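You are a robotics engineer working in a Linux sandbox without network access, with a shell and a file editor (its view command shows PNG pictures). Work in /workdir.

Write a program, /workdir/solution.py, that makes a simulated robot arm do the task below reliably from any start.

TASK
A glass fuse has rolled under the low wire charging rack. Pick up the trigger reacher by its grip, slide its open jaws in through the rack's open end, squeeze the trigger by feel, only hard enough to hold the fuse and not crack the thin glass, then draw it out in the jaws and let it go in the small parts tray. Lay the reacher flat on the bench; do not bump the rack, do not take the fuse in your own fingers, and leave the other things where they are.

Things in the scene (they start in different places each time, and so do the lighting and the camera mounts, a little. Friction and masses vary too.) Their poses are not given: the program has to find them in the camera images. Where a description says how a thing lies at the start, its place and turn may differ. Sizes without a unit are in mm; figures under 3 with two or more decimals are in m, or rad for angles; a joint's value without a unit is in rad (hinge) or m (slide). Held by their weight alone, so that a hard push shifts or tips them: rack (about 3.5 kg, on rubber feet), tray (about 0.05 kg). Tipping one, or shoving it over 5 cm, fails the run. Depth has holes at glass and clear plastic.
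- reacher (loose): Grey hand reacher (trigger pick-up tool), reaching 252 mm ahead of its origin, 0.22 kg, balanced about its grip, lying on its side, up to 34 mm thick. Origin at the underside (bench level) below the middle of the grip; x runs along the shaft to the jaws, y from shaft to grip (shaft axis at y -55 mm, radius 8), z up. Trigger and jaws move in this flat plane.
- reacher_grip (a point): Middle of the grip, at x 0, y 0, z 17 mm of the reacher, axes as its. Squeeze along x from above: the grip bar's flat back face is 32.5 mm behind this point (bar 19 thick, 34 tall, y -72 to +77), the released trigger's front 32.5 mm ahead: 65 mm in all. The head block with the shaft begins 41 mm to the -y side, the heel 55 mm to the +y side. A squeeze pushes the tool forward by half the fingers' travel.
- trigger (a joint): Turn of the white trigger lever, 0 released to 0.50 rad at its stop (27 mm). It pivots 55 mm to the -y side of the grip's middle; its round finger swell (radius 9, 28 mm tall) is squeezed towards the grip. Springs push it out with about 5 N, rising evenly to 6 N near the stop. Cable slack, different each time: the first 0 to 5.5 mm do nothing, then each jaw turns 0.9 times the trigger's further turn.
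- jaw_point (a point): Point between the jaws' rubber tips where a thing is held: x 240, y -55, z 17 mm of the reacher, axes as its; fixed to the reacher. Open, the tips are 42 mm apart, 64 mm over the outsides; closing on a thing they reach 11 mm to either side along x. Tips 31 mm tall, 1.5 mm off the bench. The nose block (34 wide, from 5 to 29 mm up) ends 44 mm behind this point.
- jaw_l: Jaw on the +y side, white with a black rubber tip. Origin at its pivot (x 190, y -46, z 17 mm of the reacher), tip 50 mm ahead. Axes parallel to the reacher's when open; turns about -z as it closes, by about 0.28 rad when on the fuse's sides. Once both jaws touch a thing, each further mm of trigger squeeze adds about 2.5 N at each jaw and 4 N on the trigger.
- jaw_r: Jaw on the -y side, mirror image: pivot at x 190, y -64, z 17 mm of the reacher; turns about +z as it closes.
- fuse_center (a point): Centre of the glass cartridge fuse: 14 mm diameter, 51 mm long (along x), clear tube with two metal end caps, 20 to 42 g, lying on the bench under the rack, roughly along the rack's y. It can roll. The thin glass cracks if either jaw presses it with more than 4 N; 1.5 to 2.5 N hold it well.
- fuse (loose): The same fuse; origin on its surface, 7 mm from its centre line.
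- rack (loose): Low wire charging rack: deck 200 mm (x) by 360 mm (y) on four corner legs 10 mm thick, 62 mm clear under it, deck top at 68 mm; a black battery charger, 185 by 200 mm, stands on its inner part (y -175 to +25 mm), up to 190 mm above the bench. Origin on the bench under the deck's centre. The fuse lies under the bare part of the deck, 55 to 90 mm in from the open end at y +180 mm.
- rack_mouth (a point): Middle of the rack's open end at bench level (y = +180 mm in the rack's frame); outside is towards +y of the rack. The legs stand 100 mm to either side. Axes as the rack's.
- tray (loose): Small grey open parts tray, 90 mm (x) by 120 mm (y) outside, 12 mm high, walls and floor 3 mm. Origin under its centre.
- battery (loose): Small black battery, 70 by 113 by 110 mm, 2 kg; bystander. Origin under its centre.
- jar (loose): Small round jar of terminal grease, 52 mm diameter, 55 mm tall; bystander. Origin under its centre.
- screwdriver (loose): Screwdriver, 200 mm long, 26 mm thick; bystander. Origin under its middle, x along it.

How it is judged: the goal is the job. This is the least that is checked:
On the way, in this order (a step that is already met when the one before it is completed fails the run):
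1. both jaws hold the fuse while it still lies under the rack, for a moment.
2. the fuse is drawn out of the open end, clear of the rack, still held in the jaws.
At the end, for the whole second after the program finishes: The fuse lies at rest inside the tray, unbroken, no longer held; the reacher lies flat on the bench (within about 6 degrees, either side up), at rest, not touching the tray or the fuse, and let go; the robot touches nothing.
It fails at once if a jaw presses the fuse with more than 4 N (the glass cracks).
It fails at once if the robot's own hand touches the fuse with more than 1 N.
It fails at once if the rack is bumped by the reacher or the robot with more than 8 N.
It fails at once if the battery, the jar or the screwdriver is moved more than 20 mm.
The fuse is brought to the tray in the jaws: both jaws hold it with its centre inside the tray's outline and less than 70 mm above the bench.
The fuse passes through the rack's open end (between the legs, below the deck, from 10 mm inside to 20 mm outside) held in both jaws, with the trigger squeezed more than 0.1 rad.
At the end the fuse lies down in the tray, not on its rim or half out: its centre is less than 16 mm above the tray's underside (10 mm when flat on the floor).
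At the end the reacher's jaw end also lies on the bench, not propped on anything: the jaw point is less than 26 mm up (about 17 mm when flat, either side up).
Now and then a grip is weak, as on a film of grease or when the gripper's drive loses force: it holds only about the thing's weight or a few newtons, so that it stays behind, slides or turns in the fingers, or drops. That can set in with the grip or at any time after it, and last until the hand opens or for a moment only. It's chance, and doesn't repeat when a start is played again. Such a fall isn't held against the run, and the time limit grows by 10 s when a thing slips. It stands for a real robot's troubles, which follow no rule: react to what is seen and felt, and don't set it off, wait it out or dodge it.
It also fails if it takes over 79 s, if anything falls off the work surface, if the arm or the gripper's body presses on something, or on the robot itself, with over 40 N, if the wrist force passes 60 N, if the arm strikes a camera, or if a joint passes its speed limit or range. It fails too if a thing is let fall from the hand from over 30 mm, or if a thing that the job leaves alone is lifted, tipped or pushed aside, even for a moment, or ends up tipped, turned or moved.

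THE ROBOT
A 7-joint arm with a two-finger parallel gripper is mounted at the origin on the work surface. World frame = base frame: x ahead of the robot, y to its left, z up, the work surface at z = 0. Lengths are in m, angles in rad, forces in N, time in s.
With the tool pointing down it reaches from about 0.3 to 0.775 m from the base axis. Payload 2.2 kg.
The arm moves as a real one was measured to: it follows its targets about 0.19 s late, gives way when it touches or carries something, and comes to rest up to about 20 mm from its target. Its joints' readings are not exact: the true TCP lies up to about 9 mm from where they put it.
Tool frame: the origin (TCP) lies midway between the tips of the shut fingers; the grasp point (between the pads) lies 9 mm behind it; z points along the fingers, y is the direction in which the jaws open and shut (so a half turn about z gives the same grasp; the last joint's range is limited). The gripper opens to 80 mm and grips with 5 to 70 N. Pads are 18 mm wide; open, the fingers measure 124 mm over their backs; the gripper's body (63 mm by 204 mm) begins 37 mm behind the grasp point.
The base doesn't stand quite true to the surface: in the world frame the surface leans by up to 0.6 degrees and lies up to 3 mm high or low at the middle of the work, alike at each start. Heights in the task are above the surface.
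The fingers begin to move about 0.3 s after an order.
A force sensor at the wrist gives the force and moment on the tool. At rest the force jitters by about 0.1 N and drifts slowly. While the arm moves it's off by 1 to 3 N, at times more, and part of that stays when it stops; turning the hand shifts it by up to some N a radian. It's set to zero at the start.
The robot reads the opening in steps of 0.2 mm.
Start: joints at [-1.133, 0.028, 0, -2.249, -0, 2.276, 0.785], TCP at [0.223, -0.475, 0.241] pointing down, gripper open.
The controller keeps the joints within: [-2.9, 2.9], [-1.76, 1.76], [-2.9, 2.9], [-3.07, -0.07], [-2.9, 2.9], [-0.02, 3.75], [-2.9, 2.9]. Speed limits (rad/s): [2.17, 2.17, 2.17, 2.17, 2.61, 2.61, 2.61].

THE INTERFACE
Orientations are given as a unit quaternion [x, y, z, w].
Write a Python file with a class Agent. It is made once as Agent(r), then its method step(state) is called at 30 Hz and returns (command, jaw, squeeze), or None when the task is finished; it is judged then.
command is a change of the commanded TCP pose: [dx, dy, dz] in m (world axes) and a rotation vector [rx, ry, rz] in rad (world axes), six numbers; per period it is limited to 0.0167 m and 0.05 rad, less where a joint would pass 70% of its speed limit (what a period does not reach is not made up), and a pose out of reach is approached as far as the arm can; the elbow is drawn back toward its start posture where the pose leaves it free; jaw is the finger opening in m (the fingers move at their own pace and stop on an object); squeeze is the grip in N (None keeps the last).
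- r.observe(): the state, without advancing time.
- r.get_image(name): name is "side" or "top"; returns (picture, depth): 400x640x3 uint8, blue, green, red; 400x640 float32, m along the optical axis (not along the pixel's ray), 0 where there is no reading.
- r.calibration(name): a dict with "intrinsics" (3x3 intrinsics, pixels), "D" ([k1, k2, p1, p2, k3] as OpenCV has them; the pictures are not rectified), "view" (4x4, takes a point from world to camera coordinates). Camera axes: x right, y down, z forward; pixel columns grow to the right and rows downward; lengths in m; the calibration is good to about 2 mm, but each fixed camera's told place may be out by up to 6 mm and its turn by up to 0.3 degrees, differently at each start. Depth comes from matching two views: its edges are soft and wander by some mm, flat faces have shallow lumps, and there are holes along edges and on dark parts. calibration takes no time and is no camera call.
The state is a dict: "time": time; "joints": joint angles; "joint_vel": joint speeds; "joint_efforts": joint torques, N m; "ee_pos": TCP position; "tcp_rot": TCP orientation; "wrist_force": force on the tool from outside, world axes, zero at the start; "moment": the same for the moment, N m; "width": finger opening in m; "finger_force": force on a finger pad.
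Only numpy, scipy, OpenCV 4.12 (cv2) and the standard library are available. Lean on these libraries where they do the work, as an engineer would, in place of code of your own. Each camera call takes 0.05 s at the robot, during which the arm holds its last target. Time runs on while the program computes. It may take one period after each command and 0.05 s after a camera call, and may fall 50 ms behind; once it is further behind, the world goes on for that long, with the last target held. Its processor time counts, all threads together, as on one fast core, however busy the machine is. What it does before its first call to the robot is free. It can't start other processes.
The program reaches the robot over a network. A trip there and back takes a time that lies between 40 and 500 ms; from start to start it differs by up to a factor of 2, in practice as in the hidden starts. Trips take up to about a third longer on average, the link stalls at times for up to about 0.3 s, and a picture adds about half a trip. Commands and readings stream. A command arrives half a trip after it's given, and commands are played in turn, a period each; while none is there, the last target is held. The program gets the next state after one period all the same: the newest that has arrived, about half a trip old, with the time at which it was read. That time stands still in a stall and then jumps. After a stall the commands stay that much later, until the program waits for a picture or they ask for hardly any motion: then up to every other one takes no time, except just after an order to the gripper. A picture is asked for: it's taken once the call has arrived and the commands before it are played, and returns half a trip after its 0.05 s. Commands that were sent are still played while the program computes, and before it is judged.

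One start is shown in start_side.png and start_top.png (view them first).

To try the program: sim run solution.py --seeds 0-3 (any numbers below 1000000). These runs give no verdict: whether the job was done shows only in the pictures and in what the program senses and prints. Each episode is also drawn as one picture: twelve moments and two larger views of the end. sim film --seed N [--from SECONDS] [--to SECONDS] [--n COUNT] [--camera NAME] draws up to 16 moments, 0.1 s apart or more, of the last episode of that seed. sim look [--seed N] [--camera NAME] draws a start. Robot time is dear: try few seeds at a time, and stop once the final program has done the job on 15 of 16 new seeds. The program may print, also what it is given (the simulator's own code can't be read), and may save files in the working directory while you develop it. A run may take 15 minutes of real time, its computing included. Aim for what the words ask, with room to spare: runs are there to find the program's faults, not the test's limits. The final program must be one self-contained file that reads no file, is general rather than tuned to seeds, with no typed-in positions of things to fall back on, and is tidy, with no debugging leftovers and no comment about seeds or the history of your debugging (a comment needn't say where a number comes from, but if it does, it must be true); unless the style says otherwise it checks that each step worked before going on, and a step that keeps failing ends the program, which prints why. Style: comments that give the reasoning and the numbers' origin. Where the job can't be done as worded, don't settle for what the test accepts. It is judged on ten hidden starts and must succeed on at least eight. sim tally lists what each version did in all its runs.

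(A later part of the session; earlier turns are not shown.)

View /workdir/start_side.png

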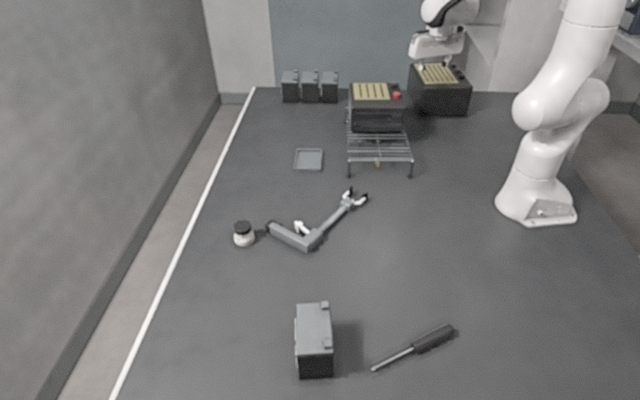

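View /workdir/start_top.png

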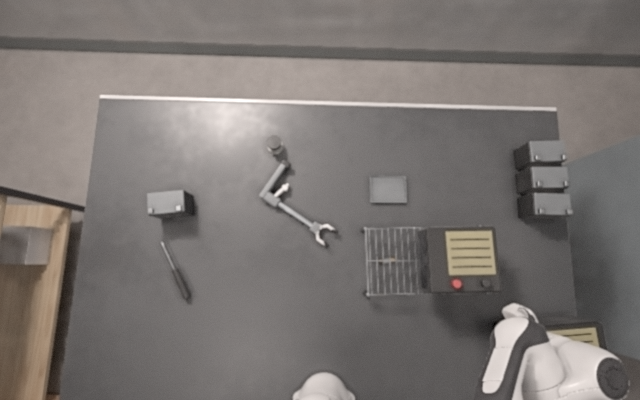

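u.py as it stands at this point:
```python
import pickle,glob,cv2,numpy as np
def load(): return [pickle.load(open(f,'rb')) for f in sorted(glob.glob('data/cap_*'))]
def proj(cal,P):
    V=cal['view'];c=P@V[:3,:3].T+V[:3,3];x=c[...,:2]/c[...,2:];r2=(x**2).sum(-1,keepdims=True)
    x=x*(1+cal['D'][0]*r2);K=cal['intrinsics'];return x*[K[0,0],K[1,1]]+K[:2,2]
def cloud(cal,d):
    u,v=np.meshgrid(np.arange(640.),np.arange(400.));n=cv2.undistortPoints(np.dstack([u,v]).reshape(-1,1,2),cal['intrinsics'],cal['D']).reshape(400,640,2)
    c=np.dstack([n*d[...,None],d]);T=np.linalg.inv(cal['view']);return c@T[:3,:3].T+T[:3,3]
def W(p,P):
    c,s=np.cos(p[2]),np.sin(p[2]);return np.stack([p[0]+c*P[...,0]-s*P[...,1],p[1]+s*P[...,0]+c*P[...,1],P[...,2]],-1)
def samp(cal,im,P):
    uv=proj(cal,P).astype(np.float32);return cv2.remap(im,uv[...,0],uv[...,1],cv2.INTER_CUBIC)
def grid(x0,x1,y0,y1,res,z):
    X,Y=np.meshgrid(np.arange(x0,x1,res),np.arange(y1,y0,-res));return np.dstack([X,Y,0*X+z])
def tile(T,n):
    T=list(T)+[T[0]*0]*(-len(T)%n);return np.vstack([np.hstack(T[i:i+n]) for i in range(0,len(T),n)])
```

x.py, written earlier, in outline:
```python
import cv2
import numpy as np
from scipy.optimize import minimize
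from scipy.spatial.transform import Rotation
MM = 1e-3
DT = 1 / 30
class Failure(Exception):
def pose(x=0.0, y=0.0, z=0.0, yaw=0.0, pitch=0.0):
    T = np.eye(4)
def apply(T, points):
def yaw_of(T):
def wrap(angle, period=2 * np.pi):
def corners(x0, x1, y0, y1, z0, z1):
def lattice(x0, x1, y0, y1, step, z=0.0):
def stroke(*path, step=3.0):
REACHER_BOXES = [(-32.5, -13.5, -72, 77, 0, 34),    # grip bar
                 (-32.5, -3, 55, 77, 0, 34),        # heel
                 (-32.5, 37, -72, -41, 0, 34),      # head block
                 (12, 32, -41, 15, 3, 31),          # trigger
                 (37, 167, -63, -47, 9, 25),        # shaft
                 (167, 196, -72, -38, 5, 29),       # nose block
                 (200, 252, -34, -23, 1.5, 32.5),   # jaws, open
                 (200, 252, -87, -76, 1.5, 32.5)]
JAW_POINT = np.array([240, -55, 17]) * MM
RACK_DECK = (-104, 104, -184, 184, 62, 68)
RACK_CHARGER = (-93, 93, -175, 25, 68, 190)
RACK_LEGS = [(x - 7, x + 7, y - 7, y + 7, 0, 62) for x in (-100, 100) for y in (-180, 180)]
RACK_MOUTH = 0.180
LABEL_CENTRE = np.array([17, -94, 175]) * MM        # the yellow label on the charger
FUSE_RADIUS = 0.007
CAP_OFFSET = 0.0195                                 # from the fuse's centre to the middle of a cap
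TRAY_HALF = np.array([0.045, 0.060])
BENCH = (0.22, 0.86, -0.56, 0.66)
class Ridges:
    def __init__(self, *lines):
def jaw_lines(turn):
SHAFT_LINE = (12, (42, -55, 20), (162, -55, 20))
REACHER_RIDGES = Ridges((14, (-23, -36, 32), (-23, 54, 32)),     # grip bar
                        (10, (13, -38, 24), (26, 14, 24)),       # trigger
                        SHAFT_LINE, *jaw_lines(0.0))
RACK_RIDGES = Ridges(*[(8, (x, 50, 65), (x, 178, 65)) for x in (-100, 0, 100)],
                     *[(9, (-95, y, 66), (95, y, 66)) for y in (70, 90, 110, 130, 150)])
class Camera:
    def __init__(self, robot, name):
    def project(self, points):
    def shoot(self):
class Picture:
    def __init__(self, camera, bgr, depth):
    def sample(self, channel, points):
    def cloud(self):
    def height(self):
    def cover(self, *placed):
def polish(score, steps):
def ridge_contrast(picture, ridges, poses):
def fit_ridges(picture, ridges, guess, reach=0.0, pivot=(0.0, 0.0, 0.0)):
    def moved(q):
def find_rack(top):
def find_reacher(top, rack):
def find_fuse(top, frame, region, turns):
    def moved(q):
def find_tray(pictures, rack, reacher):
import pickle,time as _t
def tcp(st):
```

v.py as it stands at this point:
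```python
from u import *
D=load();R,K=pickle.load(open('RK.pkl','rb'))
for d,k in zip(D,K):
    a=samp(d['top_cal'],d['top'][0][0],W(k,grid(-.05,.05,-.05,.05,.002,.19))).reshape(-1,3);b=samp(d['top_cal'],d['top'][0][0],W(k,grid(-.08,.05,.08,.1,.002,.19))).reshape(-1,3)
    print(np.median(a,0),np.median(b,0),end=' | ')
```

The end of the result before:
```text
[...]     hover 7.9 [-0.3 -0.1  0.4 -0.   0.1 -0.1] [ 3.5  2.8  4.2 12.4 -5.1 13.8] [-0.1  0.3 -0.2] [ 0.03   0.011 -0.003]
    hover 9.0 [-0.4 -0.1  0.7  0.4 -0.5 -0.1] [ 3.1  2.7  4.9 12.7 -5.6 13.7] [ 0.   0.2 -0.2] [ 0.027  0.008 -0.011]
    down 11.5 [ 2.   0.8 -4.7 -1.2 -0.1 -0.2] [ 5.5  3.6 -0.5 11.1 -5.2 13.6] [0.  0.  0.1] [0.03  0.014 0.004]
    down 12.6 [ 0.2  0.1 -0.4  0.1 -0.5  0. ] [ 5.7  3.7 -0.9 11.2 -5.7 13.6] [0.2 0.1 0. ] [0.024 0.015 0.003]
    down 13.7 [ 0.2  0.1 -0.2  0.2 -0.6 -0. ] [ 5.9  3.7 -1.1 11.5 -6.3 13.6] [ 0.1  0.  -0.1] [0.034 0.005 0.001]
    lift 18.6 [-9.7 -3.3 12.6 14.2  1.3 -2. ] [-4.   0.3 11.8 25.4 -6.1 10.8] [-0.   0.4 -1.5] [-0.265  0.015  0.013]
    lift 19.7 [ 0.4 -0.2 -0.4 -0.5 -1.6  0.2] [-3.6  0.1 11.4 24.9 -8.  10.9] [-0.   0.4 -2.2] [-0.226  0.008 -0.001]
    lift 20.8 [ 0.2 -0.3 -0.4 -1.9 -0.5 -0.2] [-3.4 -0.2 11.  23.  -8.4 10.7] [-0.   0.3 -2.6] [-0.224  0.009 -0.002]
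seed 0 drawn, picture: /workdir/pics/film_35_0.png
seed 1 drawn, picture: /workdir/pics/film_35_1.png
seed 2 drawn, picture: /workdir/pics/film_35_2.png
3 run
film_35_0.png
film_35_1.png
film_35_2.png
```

```bash
cd /workdir; cat >> u.py <<'E'
def plot(series,w=1800,h=260):
    out=[]
    for name,t,Y in series:
        Y=np.array(Y,float).reshape(len(t),-1);t=np.array(t);im=np.full((h,w,3),255,np.uint8);lo,hi=Y.min(),Y.max()+1e-9
        fx=lambda x:60+(x-t.min())/(np.ptp(t)+1e-9)*(w-70);fy=lambda y:h-15-(y-lo)/(hi-lo)*(h-30)
        for y in np.linspace(lo,hi,5): cv2.line(im,(60,int(fy(y))),(w,int(fy(y))),(225,)*3);cv2.putText(im,'%.3g'%y,(0,int(fy(y))),0,.45,(0,0,0))
        st=max(1,int(np.ptp(t)/(w/70))+1)
        for x in range(int(np.ceil(t.min())),int(t.max())+1,st): cv2.line(im,(int(fx(x)),0),(int(fx(x)),h),(225,)*3);cv2.putText(im,str(x),(int(fx(x)),h-2),0,.4,(0,0,0))
        for k in range(Y.shape[1]): cv2.polylines(im,[np.int32(np.c_[fx(t),fy(Y[:,k])])],False,[(0,0,255),(0,160,0),(255,0,0),(0,0,0)][k%4])
        cv2.putText(im,name,(70,14),0,.55,(0,0,0));out.append(im)
    return np.vstack(out)
E
cat > v.py <<'E'
from u import *
from x import tcp,diff
E=[pickle.load(open(f,'rb')) for f in sorted(glob.glob('data/e1_*'))]
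L=E[0][0];t=[l['time'] for l in L];g=lambda k:np.array([l[k] for l in L])
e=np.array([diff(l['cmd'],tcp(l)) for l in L])*1e3
cv2.imwrite('a.png',plot([('err',t,e[:,:3].clip(-20,20)),('rot',t,e[:,3:].clip(-40,40)),('w',t,np.c_[g('width'),g('jaw')]*1e3),('ff',t,g('finger_force')),('F',t,g('wrist_force')),('M',t,g('moment')),('z',t,g('ee_pos')[:,2].clip(0,.08))]))
T=[]
for L,P,cal,re in E:
  for n in('top','side'):
    for k in (1,2,3,4):
        tag,st,im=P[k];u,v=proj(cal[n],st['ee_pos']).astype(int);u+=25*(n=='top');v-=25*(n=='side')
        T.append(cv2.resize(im[n][0][v-50:v+50,u-80:u+80],None,fx=3,fy=3,interpolation=cv2.INTER_CUBIC))
cv2.imwrite('b.png',tile(T,4))
for L,*_ in E:
    print([(round(l['width']*1e3,1),round(l['finger_force'],2)) for l in L if l['tag'] in('close',)][::2])
    print([(round(l['jaw']*1e3,1),round(l['width']*1e3,1),round(l['finger_force'],2)) for l in L if l['tag'] in('squeeze',)][::3])
E
python3 v.py
```

View /workdir/a.png

View /workdir/b.png

```text
[(80.1, 0.0), (80.1, 0.0), (80.1, 0.0), (80.1, 0.0), (80.1, 0.0), (80.1, 0.0), (77.9, 0.0), (72.5, 0.0), (69.7, 0.0), (68.6, 0.31), (67.8, 0.32), (67.2, 0.35), (66.6, 0.38), (65.9, 0.37), (65.5, 0.37), (64.8, 4.81), (64.4, 4.98), (63.7, 5.09), (63.1, 5.16), (62.5, 5.22), (61.9, 5.26), (61.4, 5.17), (60.8, 5.98), (60.1, 6.02), (59.5, 6.04), (58.9, 6.07), (58.4, 5.96), (58.2, 5.91), (58.1, 5.91), (58.1, 5.92), (58.1, 5.92), (58.1, 5.92), (58.1, 5.92), (58.1, 5.91), (58.1, 5.91), (58.1, 5.91)]
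[(np.float64(58.0), 58.1, 5.23), (np.float64(57.4), 58.1, 5.23), (np.float64(56.8), 58.1, 5.23), (np.float64(56.2), 58.1, 5.23), (np.float64(55.6), 58.1, 5.27), (np.float64(55.0), 57.6, 5.39), (np.float64(54.4), 57.0, 5.42), (np.float64(53.8), 56.5, 5.44), (np.float64(53.2), 55.9, 5.37), (np.float64(52.6), 55.4, 5.4), (np.float64(52.0), 54.8, 5.42), (np.float64(51.4), 54.2, 5.44), (np.float64(50.8), 54.0, 5.47), (np.float64(50.2), 54.0, 5.47), (np.float64(49.6), 52.3, 5.5), (np.float64(49.0), 51.8, 5.49), (np.float64(48.4), 51.8, 5.47), (np.float64(47.8), 51.5, 5.54), (np.float64(47.2), 51.0, 5.58), (np.float64(46.6), 50.4, 5.6), (np.float64(46.0), 49.8, 5.63), (np.float64(45.4), 49.1, 5.65), (np.float64(44.8), 48.7, 5.67), (np.float64(44.2), 48.0, 5.7), (np.float64(43.6), 47.4, 5.72), (np.float64(43.0), 46.8, 5.74), (np.float64(42.4), 46.2, 5.77), (np.float64(41.8), 45.7, 5.79), (np.float64(41.2), 45.2, 5.79), (np.float64(40.6), 44.4, 5.84), (np.float64(40.0), 43.8, 5.87), (np.float64(39.4), 43.6, 5.9), (np.float64(38.8), 43.6, 5.9), (np.float64(38.2), 42.1, 5.95), (np.float64(37.6), 41.4, 5.99), (np.float64(37.0), 40.8, 6.0), (np.float64(36.4), 40.3, 5.99), (np.float64(35.8), 39.7, 6.03), (np.float64(35.2), 39.1, 6.06), (np.float64(34.6), 38.5, 6.09), (np.float64(34.2), 38.0, 9.58), (np.float64(34.2), 37.7, 14.82), (np.float64(34.2), 37.7, 14.82), (np.float64(34.2), 37.7, 14.82), (np.float64(34.2), 37.7, 14.82), (np.float64(34.2), 37.7, 14.82), (np.float64(34.2), 37.7, 14.82), (np.float64(34.2), 37.7, 14.82), (np.float64(34.2), 37.7, 14.82), (np.float64(34.2), 37.7, 14.82)]
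[(80.1, 0.0), (80.1, 0.0), (80.1, 0.0), (80.1, 0.0), (80.1, 0.0), (80.1, 0.0), (78.3, 0.0), (73.0, 0.0), (69.9, 0.36), (68.6, 0.34), (68.0, 0.3), (67.4, 0.34), (66.7, 0.35), (66.1, 0.36), (65.5, 0.34), (65.0, 3.1), (64.4, 4.71), (63.7, 5.44), (63.3, 5.56), (62.6, 5.66), (62.0, 5.8), (61.4, 5.83), (60.8, 5.88), (60.3, 5.93), (59.7, 5.96), (59.0, 5.99), (58.4, 6.01), (58.2, 5.95), (58.1, 5.94), (58.1, 5.95), (58.1, 5.96), (58.1, 5.96), (58.1, 5.95), (58.1, 5.94), (58.1, 5.94), (58.1, 5.94)]
[(np.float64(58.0), 58.1, 5.23), (np.float64(57.4), 58.1, 5.23), (np.float64(56.8), 58.1, 5.23), (np.float64(56.2), 58.1, 5.23), (np.float64(55.6), 58.1, 5.23), (np.float64(55.0), 57.6, 5.3), (np.float64(54.4), 57.1, 5.33), (np.float64(53.8), 56.5, 5.35), (np.float64(53.2), 55.9, 5.37), (np.float64(52.6), 55.3, 5.4), (np.float64(52.0), 54.8, 5.42), (np.float64(51.4), 54.2, 5.44), (np.float64(50.8), 53.5, 5.46), (np.float64(50.2), 52.9, 5.48), (np.float64(49.6), 52.4, 5.51), (np.float64(49.0), 51.7, 5.53), (np.float64(48.4), 51.2, 5.55), (np.float64(47.8), 50.6, 5.57), (np.float64(47.2), 49.9, 5.59), (np.float64(46.6), 49.3, 5.62), (np.float64(46.0), 48.8, 5.65), (np.float64(45.4), 48.2, 5.67), (np.float64(44.8), 47.6, 5.7), (np.float64(44.2), 46.9, 5.72), (np.float64(43.6), 46.3, 5.75), (np.float64(43.0), 45.7, 5.77), (np.float64(42.4), 45.1, 5.79), (np.float64(41.8), 44.6, 5.82), (np.float64(41.2), 44.0, 5.85), (np.float64(40.6), 43.3, 5.87), (np.float64(40.0), 42.7, 5.9), (np.float64(39.4), 42.1, 5.93), (np.float64(38.8), 41.6, 5.99), (np.float64(38.2), 41.0, 5.99), (np.float64(37.6), 40.3, 6.17), (np.float64(37.0), 39.7, 8.41), (np.float64(36.4), 39.4, 10.12), (np.float64(35.8), 38.9, 12.41), (np.float64(35.2), 38.3, 14.89), (np.float64(34.6), 38.3, 14.87), (np.float64(34.2), 38.3, 14.87), (np.float64(34.2), 38.3, 14.87), (np.float64(34.2), 38.3, 14.87), (np.float64(34.2), 38.3, 14.87), (np.float64(34.2), 38.3, 14.87), (np.float64(34.2), 38.3, 14.87), (np.float64(34.2), 38.3, 14.87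), (np.float64(34.2), 38.3, 14.87), (np.float64(34.2), 38.3, 14.87), (np.float64(34.2), 38.3, 14.87)]
[(80.1, 0.31), (80.1, 0.31), (80.1, 0.31), (80.1, 0.31), (80.1, 0.31), (80.1, 0.31), (80.1, 0.31), (76.0, 0.28), (71.4, 0.21), (69.2, 0.28), (68.3, 0.29), (67.7, 0.28), (67.0, 0.28), (66.4, 0.28), (65.8, 0.28), (65.3, 0.25), (64.7, 0.25), (64.1, 3.56), (63.9, 4.83), (63.0, 5.54), (62.3, 5.77), (61.9, 5.93), (61.1, 5.96), (60.6, 6.04), (60.1, 6.05), (59.7, 6.12), (59.0, 6.17), (58.4, 6.14), (58.2, 6.06), (58.2, 6.04), (58.1, 6.06), (58.1, 6.06), (58.1, 6.02), (58.1, 6.02), (58.1, 6.01), (58.1, 6.01)]
[(np.float64(58.0), 58.1, 5.34), (np.float64(57.4), 58.1, 5.34), (np.float64(56.8), 58.1, 5.34), (np.float64(56.2), 58.1, 5.34), (np.float64(55.6), 58.1, 5.34), (np.float64(55.0), 57.9, 5.41), (np.float64(54.4), 57.3, 5.49), (np.float64(53.8), 56.8, 5.49), (np.float64(53.2), 56.2, 5.52), (np.float64(52.6), 55.6, 5.56), (np.float64(52.0), 54.9, 5.5), (np.float64(51.4), 54.3, 5.52), (np.float64(50.8), 53.7, 5.56), (np.float64(50.2), 53.2, 5.6), (np.float64(49.6), 52.6, 5.5), (np.float64(49.0), 52.0, 5.52), (np.float64(48.4), 51.3, 5.56), (np.float64(47.8), 50.7, 5.56), (np.float64(47.2), 50.2, 5.6), (np.float64(46.6), 49.6, 5.62), (np.float64(46.0), 49.0, 5.63), (np.float64(45.4), 48.4, 5.63), (np.float64(44.8), 47.7, 5.65), (np.float64(44.2), 47.3, 5.68), (np.float64(43.6), 46.6, 5.69), (np.float64(43.0), 46.0, 5.72), (np.float64(42.4), 45.4, 5.73), (np.float64(41.8), 44.9, 5.77), (np.float64(41.2), 44.1, 5.79), (np.float64(40.6), 43.6, 5.81), (np.float64(40.0), 43.0, 5.85), (np.float64(39.4), 42.4, 5.87), (np.float64(38.8), 41.8, 5.91), (np.float64(38.2), 41.1, 5.93), (np.float64(37.6), 40.5, 5.96), (np.float64(37.0), 40.0, 5.99), (np.float64(36.4), 39.4, 6.03), (np.float64(35.8), 38.9, 7.35), (np.float64(35.2), 38.3, 11.18), (np.float64(34.6), 38.0, 14.35), (np.float64(34.2), 38.0, 14.35), (np.float64(34.2), 38.0, 14.35), (np.float64(34.2), 38.0, 14.35), (np.float64(34.2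), 38.0, 14.35), (np.float64(34.2), 38.0, 14.35), (np.float64(34.2), 38.0, 14.35), (np.float64(34.2), 38.0, 14.35), (np.float64(34.2), 38.0, 14.35), (np.float64(34.2), 38.0, 14.35), (np.float64(34.2), 38.0, 14.35)]
```

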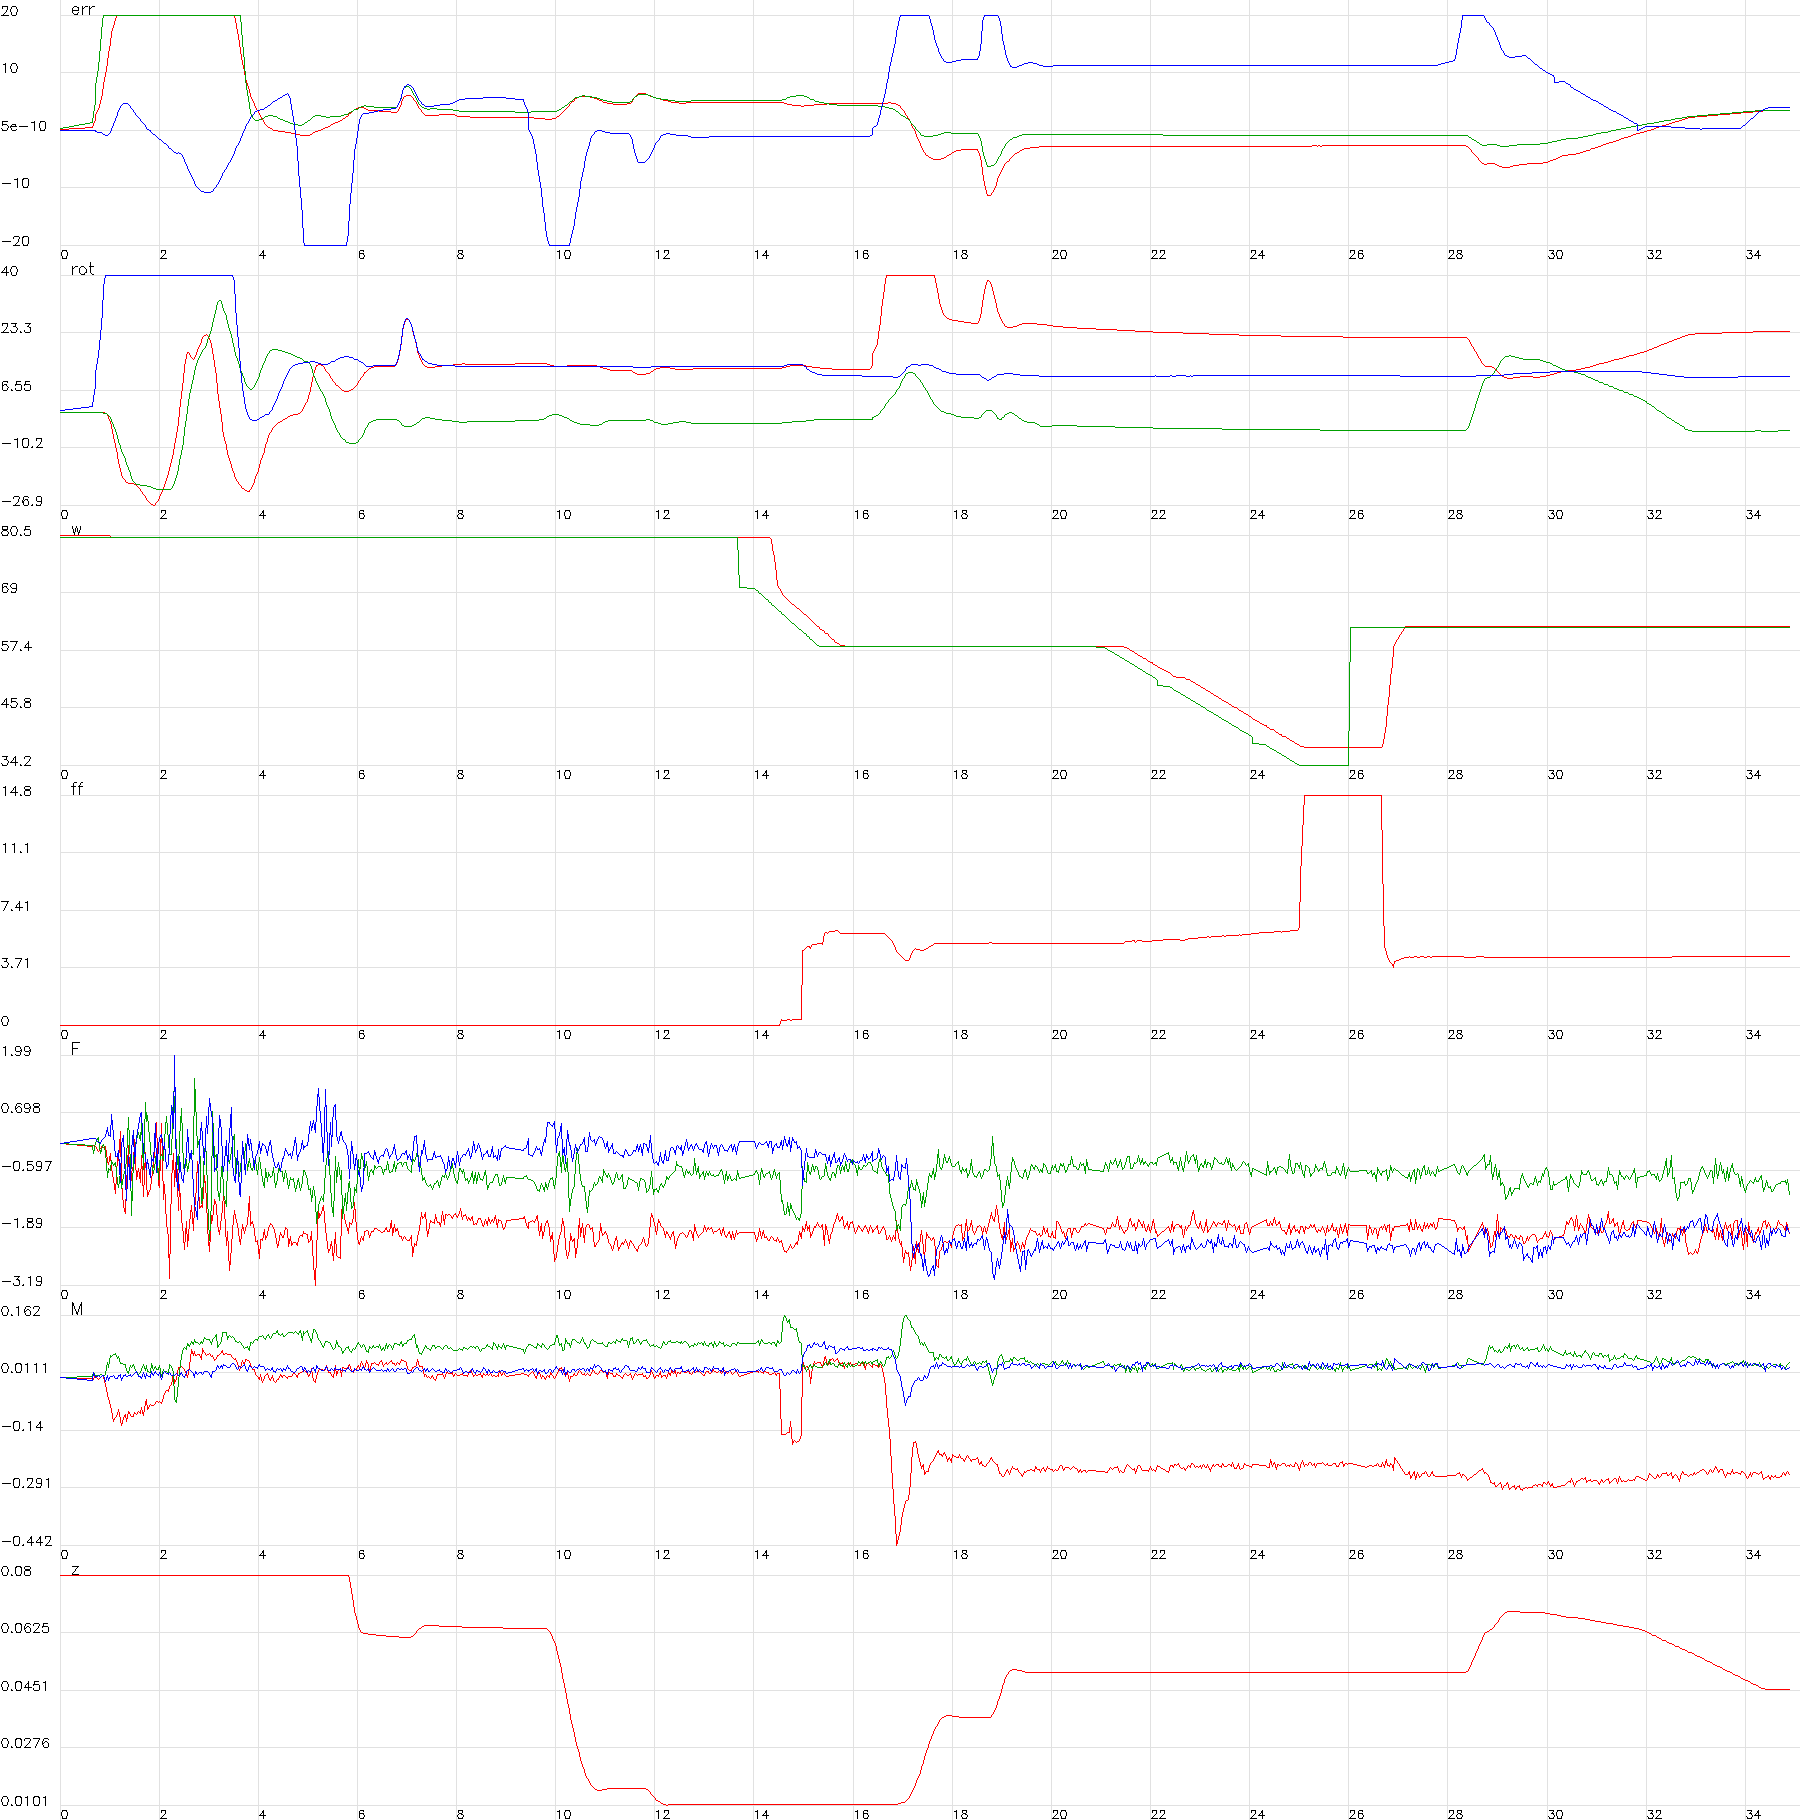

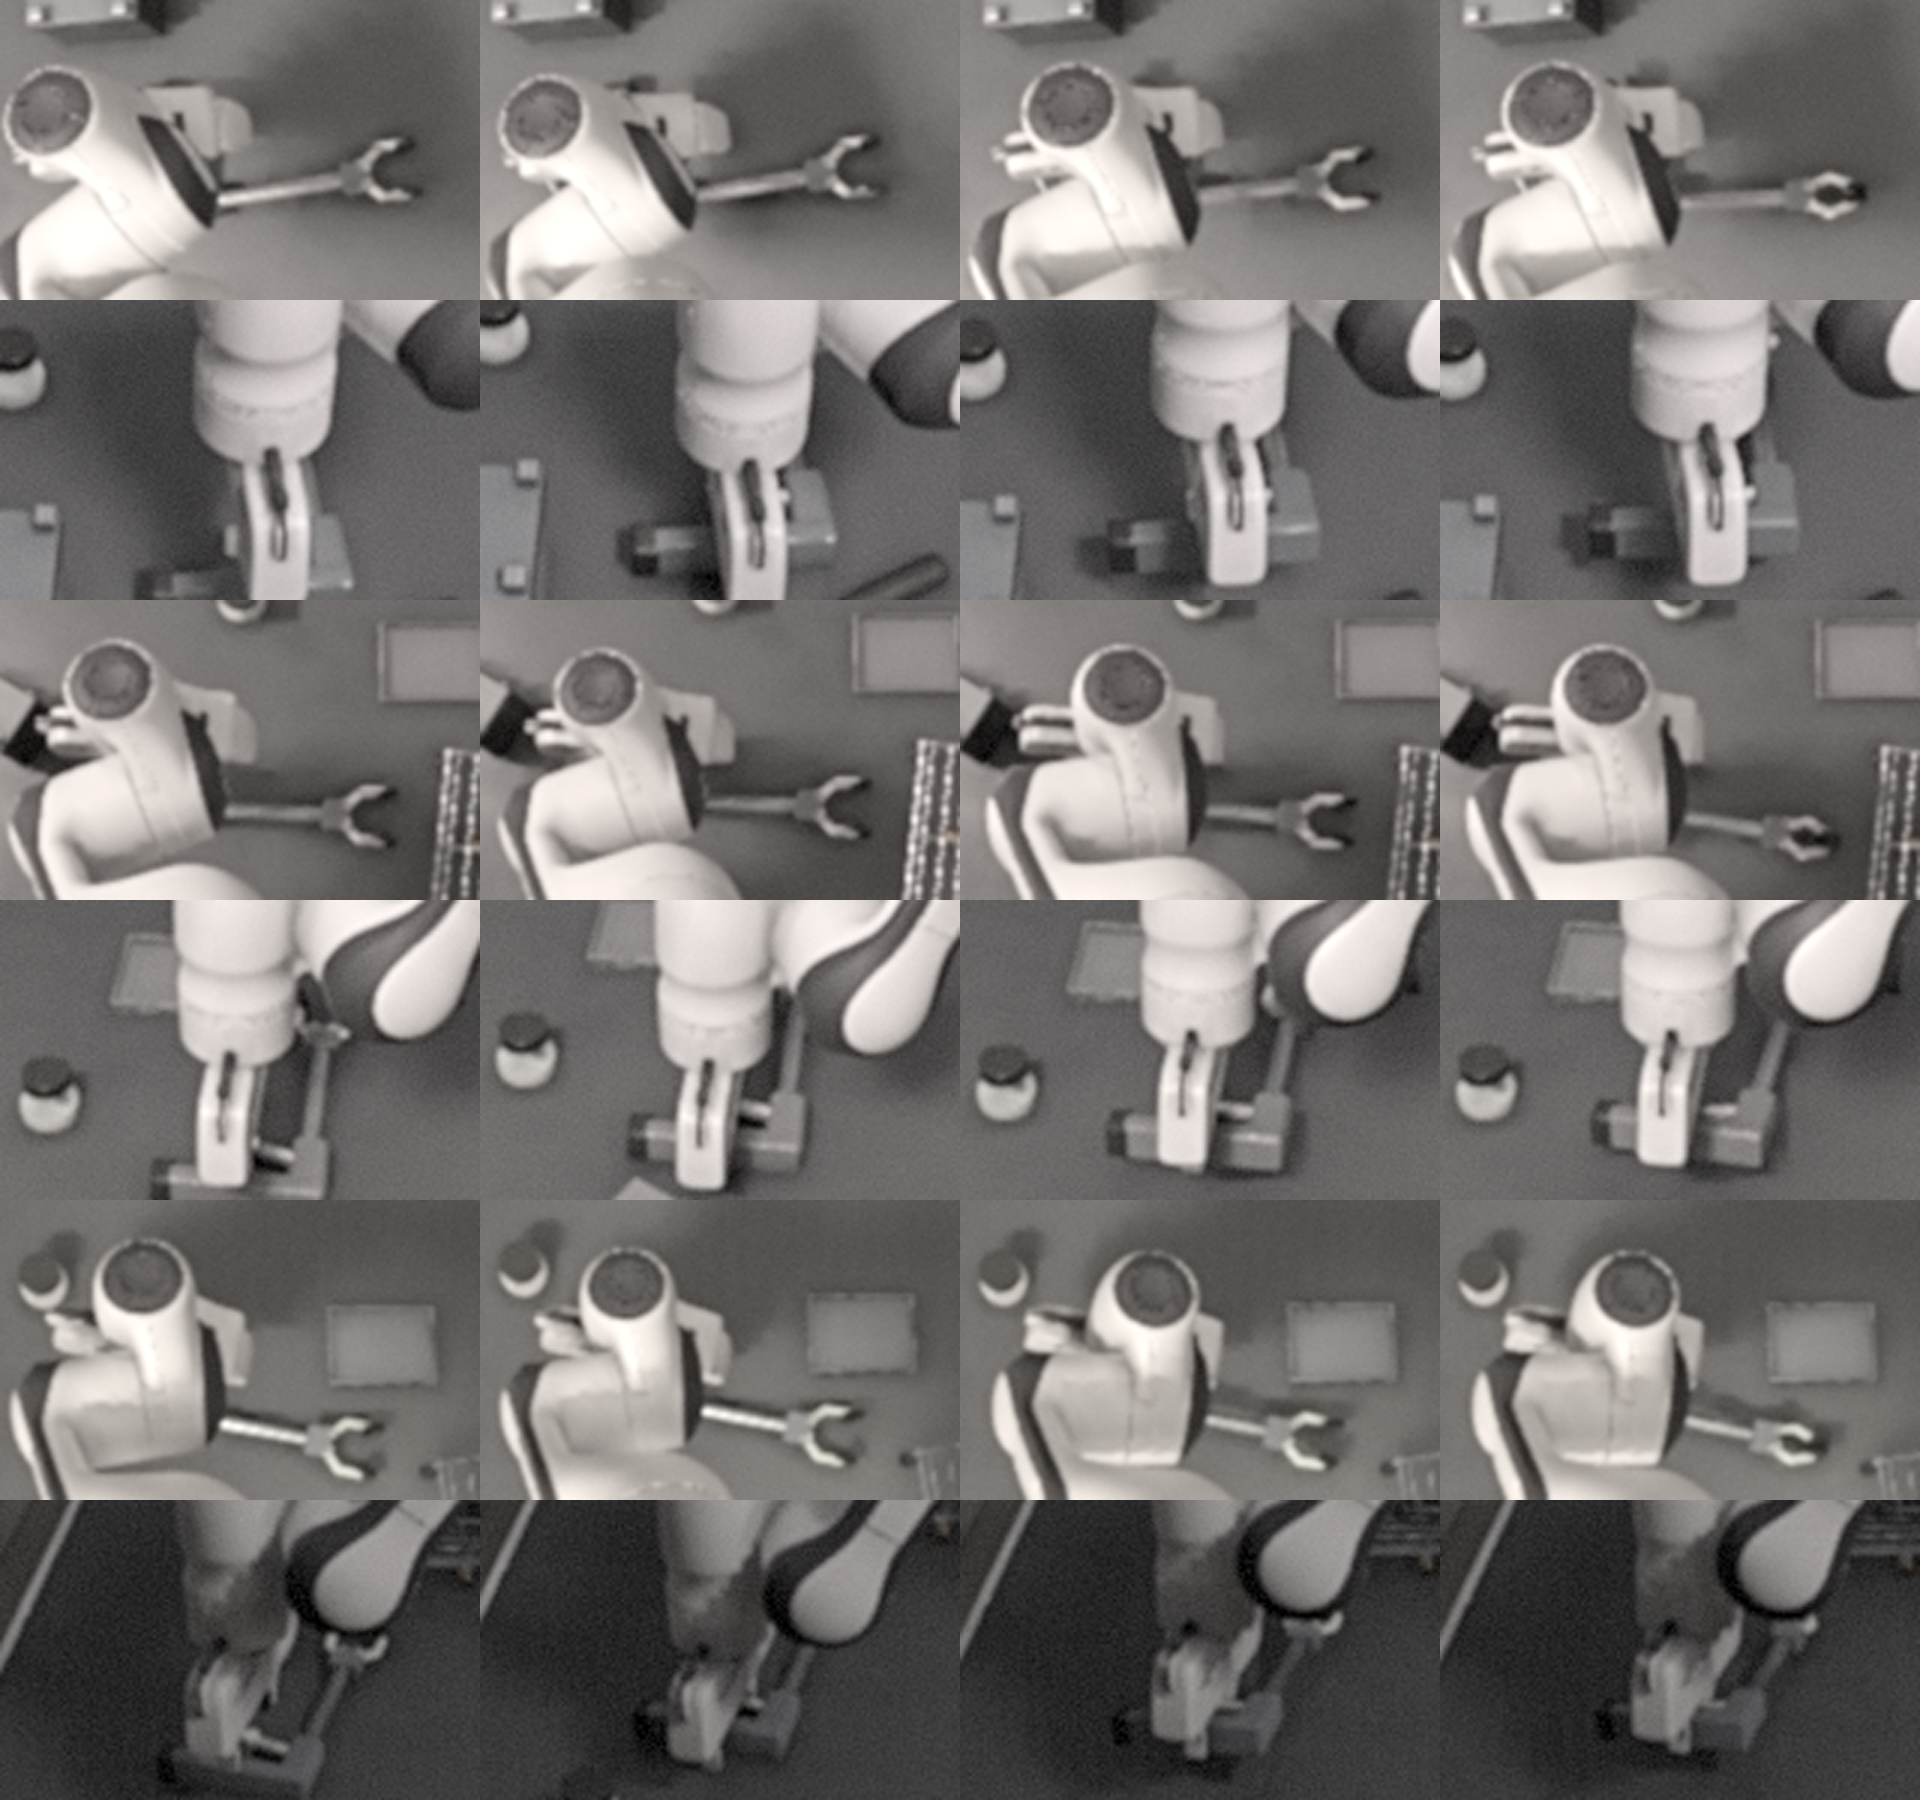

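```bash
cd /workdir; cat > v.py <<'E'
from u import tile,pickle,glob
from x import *
np.set_printoptions(suppress=True,precision=1)
E=[pickle.load(open(f,'rb')) for f in sorted(glob.glob('data/e1_*'))]
class R:
    def __init__(s,c): s.c=c
    def calibration(s,n): return s.c[n]
T=[]
for L,P,cal,re in E:
    cam=Camera(R(cal),'top');print('--',re[:3,3]*1e3)
    for tag,st,im in P[1:]:
        p=Picture(cam,*im['top']);H=tcp(st)
        C=H@pose(z=-.3);a=np.linspace(0,2*np.pi,48,endpoint=False);ring=np.c_[np.cos(a),np.sin(a),0*a]
        def sc(q):
            v=p.sample(p.grey,apply(C@pose(q[0],q[1]),np.stack([ring*(.033+q[2]+.004),ring*(.033+q[2]-.004)])));return (v[0]-v[1]).mean()
        q,s=max((polish(lambda q:sc(q),[k*.004,k*.004,.002]) for k in(1,-1)),key=lambda f:f[1])
        C2=C@pose(q[0],q[1]);h=np.median(p.sample(p.height(),apply(C2,ring[None]*.015)))
        off=C2[:3,3]-C[:3,3]
        g=H@np.linalg.inv(HAND)@pose((.065-min(st['width'],.065))/2);g[:2,3]+=off[:2]
        fits=[]
        for turn in np.arange(0,.46,.05):
            rd=Ridges((12,(110,-55,20),(162,-55,20)),*jaw_lines(turn));fits.append((*fit_ridges(p,rd,g,.03,(.2,-.055,0)),turn))
        f,c,turn=max(fits,key=lambda f:f[1]);rel=np.linalg.inv(g)@f
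        print(tag,'w %.1f'%(st['width']*1e3),'off',off*1e3,'r %.1f s %.2f dz %.1f'%(33+q[2]*1e3,s,(h-C2[2,3])*1e3),'| jaw',(apply(rel,JAW_POINT)-JAW_POINT)*1e3,'yaw %.1f c %.2f turn %.2f'%(np.degrees(yaw_of(rel)),c,turn))
        T.append(cv2.resize(p.sample(p.bgr,apply(C2,lattice(-.06,.06,-.06,.06,.001))).astype(np.uint8),None,fx=2,fy=2))
cv2.imwrite('a.png',tile(T,6))
E
python3 v.py
```

View /workdir/a.png

```text
-- [504.9 374.8   0. ]
hover w 80.1 off [ 3.7 -4.2  0. ] r 30.2 s 0.48 dz -8.4 | jaw [ 1.7 -7.4  0. ] yaw 0.6 c 0.85 turn 0.05
down w 80.1 off [ 3.4 -3.9 -0. ] r 30.5 s 0.48 dz -8.8 | jaw [-3.5 -1.7 -0. ] yaw 0.3 c 0.85 turn 0.00
lift w 58.1 off [ 3.  -2.3 -0.4] r 30.8 s 0.59 dz -8.6 | jaw [ -5.6 -11.8   0. ] yaw -1.9 c 0.82 turn 0.05
squeeze w 37.7 off [ 2.9 -2.2 -0.4] r 30.8 s 0.58 dz -8.2 | jaw [-12.2 -30.9  -0. ] yaw -6.2 c 0.79 turn 0.40
release w 62.2 off [ 2.9 -2.2 -0.4] r 30.9 s 0.58 dz -8.2 | jaw [-4.4 -4.8 -0. ] yaw -0.0 c 0.76 turn 0.00
touch w 62.2 off [ 2.8 -2.2 -0.4] r 31.0 s 0.61 dz -7.5 | jaw [-3.4 -4.9  0. ] yaw -0.3 c 0.83 turn 0.00
-- [598.9 239.5   0. ]
hover w 80.1 off [ 2.2 -1.3 -0. ] r 30.7 s 0.54 dz -8.9 | jaw [-0.  -8.6  0. ] yaw 0.4 c 0.84 turn 0.00
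down w 80.1 off [ 2.2 -1.4 -0. ] r 30.9 s 0.53 dz -7.9 | jaw [-0.1 -1.9  0. ] yaw 0.0 c 0.86 turn 0.00
lift w 58.1 off [1.6 0.5 0.1] r 31.2 s 0.64 dz -8.2 | jaw [ -3.4 -12.5   0. ] yaw -2.5 c 0.88 turn 0.10
squeeze w 38.3 off [1.7 0.6 0.1] r 31.1 s 0.63 dz -9.1 | jaw [ -8.7 -32.7  -0. ] yaw -6.9 c 0.84 turn 0.40
release w 62.2 off [1.6 0.6 0.1] r 31.1 s 0.63 dz -8.1 | jaw [-1.  -5.5 -0. ] yaw -0.5 c 0.87 turn 0.00
touch w 62.2 off [1.9 0.7 0.1] r 31.2 s 0.64 dz -8.2 | jaw [-1.9 -5.9  0. ] yaw -1.3 c 0.87 turn 0.05
-- [657.8  87.9   0. ]
hover w 80.1 off [-9.5  6.9 -0. ] r 30.3 s 0.66 dz -10.4 | jaw [-1.2  1.6  0. ] yaw 0.4 c 0.88 turn 0.05
down w 80.1 off [-9.6  7.2 -0. ] r 30.2 s 0.65 dz -9.3 | jaw [ 3.3 12.3  0. ] yaw 0.5 c 0.88 turn 0.00
lift w 58.1 off [-10.    9.5   1.1] r 30.5 s 0.65 dz -11.6 | jaw [-1.9 15.5 -0. ] yaw 0.9 c 0.81 turn 0.10
squeeze w 38.0 off [-10.1   9.5   1.1] r 30.5 s 0.65 dz -10.8 | jaw [-3.5 12.1  0. ] yaw -0.2 c 0.82 turn 0.40
release w 62.0 off [-9.5  9.3  1. ] r 30.5 s 0.65 dz -10.2 | jaw [ 7.4 29.9 -0. ] yaw 1.0 c 0.55 turn 0.45
touch w 62.0 off [-9.8  9.4  1. ] r 30.5 s 0.65 dz -11.9 | jaw [-30.9  31.4   0. ] yaw 0.5 c 0.31 turn 0.00
```

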